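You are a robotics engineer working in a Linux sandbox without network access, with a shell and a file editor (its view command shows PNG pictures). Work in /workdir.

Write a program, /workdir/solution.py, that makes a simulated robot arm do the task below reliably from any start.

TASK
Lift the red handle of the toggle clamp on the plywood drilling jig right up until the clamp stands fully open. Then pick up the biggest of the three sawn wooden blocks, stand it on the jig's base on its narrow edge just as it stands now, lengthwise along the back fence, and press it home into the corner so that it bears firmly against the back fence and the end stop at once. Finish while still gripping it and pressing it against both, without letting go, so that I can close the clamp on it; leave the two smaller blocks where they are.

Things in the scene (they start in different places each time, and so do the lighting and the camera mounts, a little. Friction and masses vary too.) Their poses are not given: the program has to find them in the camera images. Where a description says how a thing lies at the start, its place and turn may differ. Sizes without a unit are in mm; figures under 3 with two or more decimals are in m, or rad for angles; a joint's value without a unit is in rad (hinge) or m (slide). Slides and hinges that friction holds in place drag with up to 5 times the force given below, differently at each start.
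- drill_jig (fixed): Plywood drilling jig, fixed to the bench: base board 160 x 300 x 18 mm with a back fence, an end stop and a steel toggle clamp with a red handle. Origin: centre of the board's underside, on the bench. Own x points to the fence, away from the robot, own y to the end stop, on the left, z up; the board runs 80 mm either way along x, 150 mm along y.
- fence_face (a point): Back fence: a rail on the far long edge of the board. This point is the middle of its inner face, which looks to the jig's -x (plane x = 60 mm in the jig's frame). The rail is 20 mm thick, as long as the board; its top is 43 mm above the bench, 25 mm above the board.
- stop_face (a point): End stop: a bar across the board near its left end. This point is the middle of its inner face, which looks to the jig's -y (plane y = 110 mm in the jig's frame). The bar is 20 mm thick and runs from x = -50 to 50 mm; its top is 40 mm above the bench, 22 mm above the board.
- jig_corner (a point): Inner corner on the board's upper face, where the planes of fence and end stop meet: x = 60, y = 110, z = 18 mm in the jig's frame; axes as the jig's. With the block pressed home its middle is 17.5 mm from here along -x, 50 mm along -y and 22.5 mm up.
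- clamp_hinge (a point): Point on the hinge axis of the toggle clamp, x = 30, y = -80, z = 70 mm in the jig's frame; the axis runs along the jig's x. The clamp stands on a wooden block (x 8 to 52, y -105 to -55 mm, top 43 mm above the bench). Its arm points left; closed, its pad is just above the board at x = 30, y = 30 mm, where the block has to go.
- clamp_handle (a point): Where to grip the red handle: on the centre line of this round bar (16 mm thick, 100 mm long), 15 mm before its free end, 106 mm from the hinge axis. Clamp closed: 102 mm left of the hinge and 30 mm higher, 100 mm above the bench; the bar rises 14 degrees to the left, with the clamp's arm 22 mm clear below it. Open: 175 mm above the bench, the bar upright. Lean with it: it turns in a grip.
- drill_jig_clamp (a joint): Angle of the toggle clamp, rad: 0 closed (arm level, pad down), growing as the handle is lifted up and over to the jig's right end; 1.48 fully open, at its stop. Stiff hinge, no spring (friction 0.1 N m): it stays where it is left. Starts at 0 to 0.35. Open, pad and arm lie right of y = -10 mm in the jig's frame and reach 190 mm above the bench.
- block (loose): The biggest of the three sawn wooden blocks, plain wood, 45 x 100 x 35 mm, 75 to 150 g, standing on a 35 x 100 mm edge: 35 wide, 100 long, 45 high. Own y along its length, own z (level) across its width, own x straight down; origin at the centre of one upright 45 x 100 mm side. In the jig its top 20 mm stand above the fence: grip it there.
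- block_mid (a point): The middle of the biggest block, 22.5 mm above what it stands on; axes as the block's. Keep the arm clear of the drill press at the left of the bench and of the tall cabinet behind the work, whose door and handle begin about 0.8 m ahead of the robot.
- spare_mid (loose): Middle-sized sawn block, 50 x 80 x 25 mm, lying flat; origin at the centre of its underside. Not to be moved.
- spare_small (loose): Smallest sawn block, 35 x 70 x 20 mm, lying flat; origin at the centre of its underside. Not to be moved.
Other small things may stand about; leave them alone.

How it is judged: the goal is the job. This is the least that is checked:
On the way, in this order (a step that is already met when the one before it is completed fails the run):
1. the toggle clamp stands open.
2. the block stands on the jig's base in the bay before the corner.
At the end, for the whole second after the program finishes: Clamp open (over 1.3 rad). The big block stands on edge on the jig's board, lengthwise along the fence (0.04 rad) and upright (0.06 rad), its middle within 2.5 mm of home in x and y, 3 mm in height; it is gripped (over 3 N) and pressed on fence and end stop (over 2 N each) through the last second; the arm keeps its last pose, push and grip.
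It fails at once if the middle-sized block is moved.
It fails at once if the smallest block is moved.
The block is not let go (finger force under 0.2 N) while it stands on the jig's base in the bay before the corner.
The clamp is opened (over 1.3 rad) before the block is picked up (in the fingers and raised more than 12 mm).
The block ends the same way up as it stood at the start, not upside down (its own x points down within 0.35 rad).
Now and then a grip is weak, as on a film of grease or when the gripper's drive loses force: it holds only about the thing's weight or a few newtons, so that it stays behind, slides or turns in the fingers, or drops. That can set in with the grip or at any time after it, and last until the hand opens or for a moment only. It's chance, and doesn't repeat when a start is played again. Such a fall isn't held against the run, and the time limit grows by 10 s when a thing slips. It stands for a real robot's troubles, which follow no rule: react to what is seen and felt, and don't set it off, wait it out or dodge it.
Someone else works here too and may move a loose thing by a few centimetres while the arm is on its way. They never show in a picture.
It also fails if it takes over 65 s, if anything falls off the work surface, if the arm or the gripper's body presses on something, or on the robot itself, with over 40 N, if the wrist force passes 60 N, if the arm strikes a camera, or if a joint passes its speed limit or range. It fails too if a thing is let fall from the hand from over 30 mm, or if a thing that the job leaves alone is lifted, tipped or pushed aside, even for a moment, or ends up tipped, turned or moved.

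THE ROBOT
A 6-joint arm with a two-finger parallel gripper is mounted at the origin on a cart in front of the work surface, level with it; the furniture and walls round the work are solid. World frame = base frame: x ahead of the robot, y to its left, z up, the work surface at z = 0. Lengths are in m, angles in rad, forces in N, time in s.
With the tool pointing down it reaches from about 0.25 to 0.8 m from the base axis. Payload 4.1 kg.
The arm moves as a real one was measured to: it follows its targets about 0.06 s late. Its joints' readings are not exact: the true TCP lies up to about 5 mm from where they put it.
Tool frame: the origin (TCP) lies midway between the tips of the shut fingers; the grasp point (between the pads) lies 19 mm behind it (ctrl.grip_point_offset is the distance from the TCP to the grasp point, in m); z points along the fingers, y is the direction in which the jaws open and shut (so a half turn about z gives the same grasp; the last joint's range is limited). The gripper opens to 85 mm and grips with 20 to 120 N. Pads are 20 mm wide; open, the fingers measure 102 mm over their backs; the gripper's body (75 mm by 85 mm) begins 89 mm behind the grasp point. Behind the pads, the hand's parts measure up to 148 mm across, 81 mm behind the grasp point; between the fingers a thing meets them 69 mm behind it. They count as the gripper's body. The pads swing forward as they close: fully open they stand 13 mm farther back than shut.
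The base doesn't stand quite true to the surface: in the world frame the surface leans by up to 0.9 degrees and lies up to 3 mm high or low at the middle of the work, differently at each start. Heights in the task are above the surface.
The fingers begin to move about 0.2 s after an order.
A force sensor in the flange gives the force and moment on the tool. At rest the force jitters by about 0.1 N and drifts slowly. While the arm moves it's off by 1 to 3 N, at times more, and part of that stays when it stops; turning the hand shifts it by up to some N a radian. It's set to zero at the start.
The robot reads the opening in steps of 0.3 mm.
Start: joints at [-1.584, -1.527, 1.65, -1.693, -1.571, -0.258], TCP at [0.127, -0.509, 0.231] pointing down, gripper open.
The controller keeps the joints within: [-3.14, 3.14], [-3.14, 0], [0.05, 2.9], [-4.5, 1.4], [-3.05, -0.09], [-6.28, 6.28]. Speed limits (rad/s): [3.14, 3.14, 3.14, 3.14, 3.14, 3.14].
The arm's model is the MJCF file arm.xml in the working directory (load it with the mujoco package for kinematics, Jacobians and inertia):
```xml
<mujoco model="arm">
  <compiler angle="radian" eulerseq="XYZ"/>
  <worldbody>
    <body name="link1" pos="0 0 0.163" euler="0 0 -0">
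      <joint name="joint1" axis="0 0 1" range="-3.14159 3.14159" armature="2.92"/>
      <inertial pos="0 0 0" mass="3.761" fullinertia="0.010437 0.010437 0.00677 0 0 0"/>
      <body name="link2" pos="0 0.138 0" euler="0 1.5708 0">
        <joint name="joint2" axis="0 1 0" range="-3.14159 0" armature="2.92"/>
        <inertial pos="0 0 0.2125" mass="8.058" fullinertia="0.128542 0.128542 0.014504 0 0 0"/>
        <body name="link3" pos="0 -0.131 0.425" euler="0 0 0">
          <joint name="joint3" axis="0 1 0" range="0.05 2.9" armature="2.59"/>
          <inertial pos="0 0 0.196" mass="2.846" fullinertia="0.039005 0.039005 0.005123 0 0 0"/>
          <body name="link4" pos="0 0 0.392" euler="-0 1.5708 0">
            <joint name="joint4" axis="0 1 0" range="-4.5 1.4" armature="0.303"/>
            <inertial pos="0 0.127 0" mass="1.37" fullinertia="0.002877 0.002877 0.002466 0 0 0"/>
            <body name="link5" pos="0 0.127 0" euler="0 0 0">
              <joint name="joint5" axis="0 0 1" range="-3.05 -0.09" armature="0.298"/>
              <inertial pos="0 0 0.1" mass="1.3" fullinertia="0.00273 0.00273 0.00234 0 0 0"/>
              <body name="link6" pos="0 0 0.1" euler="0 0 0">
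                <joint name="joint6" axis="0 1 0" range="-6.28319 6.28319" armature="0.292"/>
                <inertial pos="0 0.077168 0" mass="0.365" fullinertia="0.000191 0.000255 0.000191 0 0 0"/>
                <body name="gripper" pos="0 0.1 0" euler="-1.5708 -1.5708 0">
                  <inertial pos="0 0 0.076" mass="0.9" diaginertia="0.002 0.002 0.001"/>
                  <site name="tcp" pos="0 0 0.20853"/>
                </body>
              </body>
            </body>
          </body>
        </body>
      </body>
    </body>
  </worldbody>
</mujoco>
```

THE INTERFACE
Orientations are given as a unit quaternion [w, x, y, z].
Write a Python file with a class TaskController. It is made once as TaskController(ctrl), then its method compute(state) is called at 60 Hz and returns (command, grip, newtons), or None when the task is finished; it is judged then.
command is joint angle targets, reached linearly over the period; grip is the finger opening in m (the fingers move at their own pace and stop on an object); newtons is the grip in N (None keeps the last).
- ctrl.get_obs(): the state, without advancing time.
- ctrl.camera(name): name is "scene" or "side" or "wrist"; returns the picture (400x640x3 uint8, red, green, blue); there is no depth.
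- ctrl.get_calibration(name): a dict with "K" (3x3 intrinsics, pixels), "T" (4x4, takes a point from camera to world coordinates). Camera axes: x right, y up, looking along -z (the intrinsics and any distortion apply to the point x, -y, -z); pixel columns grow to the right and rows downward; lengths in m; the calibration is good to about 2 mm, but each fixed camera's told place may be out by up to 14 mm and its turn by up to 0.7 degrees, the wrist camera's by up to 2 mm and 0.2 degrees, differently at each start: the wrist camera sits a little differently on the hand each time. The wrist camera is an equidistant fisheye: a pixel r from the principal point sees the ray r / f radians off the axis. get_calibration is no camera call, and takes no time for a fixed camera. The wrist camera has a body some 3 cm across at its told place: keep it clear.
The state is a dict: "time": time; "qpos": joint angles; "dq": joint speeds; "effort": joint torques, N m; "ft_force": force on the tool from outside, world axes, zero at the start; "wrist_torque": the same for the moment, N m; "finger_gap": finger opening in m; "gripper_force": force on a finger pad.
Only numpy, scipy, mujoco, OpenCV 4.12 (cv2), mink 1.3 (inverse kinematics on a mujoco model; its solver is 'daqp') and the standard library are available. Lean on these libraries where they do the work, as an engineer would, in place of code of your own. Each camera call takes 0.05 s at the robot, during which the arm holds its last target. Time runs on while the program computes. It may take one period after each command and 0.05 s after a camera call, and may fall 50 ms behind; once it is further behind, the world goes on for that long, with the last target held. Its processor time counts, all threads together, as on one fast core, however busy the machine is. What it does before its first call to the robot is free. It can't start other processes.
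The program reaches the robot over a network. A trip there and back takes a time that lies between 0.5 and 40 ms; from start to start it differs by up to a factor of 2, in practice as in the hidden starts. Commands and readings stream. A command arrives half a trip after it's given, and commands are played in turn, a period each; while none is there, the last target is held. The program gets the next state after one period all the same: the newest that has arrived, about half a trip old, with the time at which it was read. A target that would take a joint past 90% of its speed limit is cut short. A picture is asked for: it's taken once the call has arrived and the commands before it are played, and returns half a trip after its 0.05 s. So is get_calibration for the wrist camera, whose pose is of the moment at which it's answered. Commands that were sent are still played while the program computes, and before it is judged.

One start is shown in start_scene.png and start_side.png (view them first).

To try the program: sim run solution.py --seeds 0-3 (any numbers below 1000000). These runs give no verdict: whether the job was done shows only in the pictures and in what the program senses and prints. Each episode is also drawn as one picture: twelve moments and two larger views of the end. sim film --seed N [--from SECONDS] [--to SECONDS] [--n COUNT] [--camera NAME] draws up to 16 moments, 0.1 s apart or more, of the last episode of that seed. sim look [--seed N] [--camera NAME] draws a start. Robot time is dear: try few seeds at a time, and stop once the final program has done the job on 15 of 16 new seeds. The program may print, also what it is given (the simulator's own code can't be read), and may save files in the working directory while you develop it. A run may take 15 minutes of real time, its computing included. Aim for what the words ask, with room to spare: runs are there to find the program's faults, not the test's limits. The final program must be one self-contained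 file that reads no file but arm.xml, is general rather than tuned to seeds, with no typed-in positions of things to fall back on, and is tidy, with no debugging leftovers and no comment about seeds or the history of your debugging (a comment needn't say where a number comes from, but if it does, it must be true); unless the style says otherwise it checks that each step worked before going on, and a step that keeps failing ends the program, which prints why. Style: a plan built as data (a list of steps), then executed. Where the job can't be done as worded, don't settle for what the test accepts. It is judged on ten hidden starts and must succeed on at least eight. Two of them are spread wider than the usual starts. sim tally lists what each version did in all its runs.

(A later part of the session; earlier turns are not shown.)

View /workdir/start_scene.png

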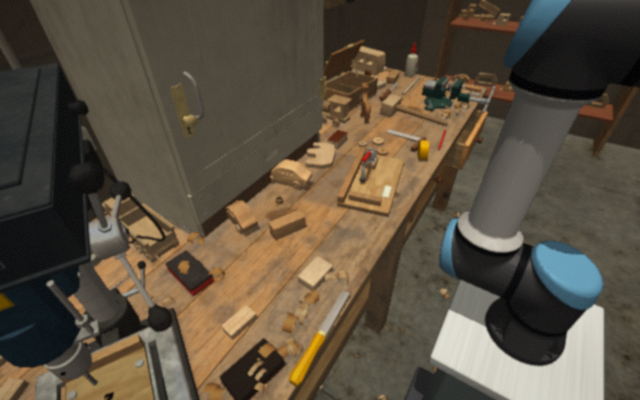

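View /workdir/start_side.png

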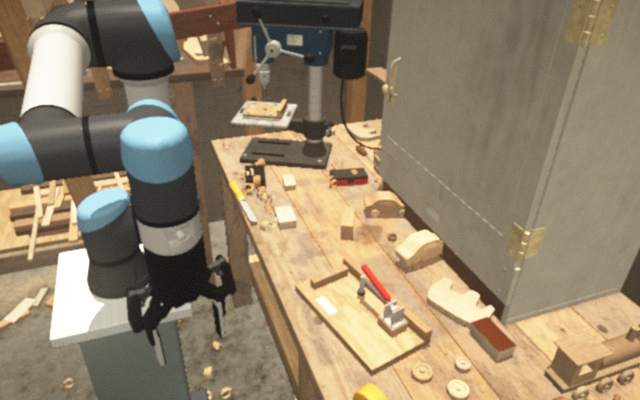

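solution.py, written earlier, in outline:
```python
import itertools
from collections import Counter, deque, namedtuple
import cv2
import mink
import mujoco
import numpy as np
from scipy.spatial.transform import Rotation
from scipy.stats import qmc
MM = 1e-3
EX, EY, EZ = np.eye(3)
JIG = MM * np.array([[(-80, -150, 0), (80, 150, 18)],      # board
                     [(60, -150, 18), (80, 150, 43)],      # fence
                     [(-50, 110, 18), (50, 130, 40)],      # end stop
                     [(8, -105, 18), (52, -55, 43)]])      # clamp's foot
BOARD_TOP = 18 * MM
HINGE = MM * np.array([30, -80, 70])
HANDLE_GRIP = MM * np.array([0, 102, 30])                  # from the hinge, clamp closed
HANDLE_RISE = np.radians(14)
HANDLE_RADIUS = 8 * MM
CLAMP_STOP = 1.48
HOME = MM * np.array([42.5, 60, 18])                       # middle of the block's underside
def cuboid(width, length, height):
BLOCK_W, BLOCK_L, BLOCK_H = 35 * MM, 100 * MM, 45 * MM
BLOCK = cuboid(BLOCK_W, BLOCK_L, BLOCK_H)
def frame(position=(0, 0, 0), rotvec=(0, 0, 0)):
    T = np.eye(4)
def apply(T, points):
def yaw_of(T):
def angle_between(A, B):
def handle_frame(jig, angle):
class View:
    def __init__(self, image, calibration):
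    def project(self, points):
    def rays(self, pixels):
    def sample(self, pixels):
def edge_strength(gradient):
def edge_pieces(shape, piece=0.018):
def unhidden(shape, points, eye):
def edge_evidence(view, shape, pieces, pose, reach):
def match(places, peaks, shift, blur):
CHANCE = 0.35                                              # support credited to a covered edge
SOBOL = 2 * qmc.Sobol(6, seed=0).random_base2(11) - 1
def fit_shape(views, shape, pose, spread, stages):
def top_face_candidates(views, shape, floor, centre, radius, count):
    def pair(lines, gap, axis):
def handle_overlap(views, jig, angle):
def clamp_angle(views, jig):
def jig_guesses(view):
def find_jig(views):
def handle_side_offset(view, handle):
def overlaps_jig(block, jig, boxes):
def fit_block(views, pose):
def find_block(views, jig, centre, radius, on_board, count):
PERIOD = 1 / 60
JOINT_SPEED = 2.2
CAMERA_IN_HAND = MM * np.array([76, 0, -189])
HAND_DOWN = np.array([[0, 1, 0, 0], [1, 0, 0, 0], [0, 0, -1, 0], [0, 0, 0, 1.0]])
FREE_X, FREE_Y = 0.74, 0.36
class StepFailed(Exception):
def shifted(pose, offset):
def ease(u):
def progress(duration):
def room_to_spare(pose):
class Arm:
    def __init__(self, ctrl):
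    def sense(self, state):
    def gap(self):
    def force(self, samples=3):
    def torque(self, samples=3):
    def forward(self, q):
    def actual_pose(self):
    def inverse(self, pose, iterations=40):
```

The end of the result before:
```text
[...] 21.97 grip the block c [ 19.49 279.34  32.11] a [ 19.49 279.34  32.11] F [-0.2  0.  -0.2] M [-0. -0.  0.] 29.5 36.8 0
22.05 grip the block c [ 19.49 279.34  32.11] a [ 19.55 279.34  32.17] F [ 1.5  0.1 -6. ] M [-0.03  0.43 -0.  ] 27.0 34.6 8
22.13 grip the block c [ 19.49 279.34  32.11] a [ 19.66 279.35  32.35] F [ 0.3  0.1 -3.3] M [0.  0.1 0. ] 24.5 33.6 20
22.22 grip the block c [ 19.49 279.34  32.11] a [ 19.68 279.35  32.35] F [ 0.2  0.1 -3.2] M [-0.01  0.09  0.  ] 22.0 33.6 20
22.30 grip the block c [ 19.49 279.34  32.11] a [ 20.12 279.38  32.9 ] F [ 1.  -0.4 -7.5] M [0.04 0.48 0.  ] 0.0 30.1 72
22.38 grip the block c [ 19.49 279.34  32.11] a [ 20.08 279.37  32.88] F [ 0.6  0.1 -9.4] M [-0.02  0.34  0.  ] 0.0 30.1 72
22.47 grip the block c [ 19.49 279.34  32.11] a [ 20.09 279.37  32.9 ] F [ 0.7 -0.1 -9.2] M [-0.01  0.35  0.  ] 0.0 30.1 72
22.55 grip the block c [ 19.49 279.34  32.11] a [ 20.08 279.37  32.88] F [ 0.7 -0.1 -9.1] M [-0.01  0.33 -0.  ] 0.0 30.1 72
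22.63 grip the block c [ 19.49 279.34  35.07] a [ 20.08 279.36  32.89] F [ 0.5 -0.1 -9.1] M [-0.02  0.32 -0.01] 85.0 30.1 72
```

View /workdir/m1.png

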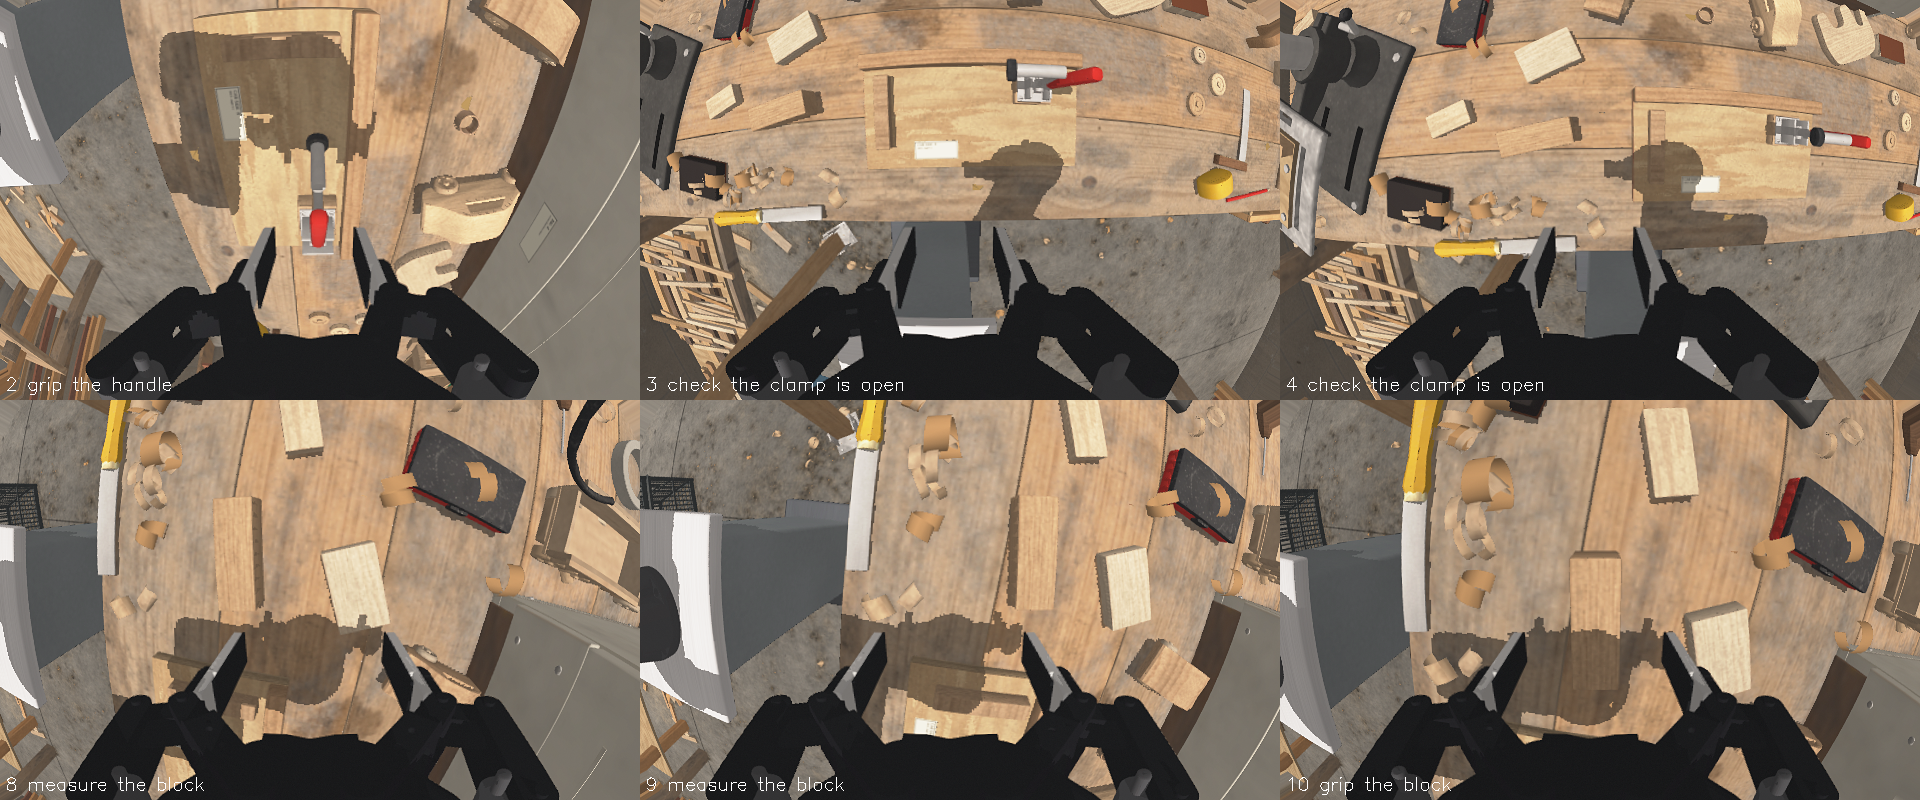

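```bash
cd /workdir; cat > t4.py <<'E'
from solution import *
class C:
    grip_point_offset=.0188
    def get_obs(s): return dict(qpos=np.array([-.5,-1.3,1.5,-1.7,-1.57,-1.9]),ft_force=np.zeros(3),wrist_torque=np.zeros(3))
j=Job(C())
for x,y,yaw in [(.545,-.166,.3),(.57,-.25,.04),(.57,-.25,.3),(.6,-.3,0),(.58,-.3,.4),(.58,-.1,-.3),(.47,-.1,-.3)]:
    j.jig=frame((x,y,0),yaw*EZ); o=[]
    for lean in(-.75,-.9,-1.05,-1.2,-1.35,-1.48):
        p=j.on_handle(1.55,lean);q=j.arm.inverse(p); o.append((None if q is None else round(float(q[2]),2),round(float(room_to_spare(p)),3)))
    p=j.on_handle(0,-.95)@frame(-.055*EZ)
    print(x,y,yaw,o,np.round(j.arm.inverse(p),2),round(room_to_spare(p),3))
E
python t4.py
```

```text
0.545 -0.166 0.3 [(0.64, 0.028), (0.82, 0.037), (0.97, 0.048), (1.12, 0.054), (1.25, 0.057), (1.36, 0.06)] [-0.   -1.23  2.11 -2.85 -2.46 -2.07] 0.133
0.57 -0.25 0.04 [(0.47, 0.058), (0.67, 0.059), (0.84, 0.059), (0.98, 0.06), (1.11, 0.06), (1.21, 0.061)] [-0.14 -1.11  1.85 -2.56 -2.5  -1.87] 0.07
0.57 -0.25 0.3 [(None, 0.003), (0.13, 0.012), (0.56, 0.023), (0.79, 0.029), (0.98, 0.032), (1.12, 0.035)] [-0.17 -1.17  2.07 -3.04 -2.38 -2.29] 0.108
0.6 -0.3 0 [(None, 0.035), (0.1, 0.035), (0.5, 0.035), (0.71, 0.035), (0.88, 0.035), (1.0, 0.035)] [-0.21 -1.02  1.73 -2.56 -2.49 -1.92] 0.035
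0.58 -0.3 0.4 [(None, -0.036), (None, -0.023), (None, -0.009), (0.44, 0.006), (0.75, 0.013), (0.94, 0.017)] [-0.3  -1.16  2.11 -3.25 -2.24 -2.53] 0.113
0.58 -0.1 -0.3 [(1.44, 0.108), (1.47, 0.105), (1.49, 0.102), (1.52, 0.099), (1.53, 0.095), (1.55, 0.092)] [ 0.07 -0.92  1.32 -1.51 -2.43 -0.99] -0.003
0.47 -0.1 -0.3 [(1.67, 0.218), (1.71, 0.215), (1.74, 0.212), (1.78, 0.209), (1.81, 0.205), (1.83, 0.202)] [ 0.08 -1.14  1.69 -1.64 -2.43 -0.97] 0.107
```

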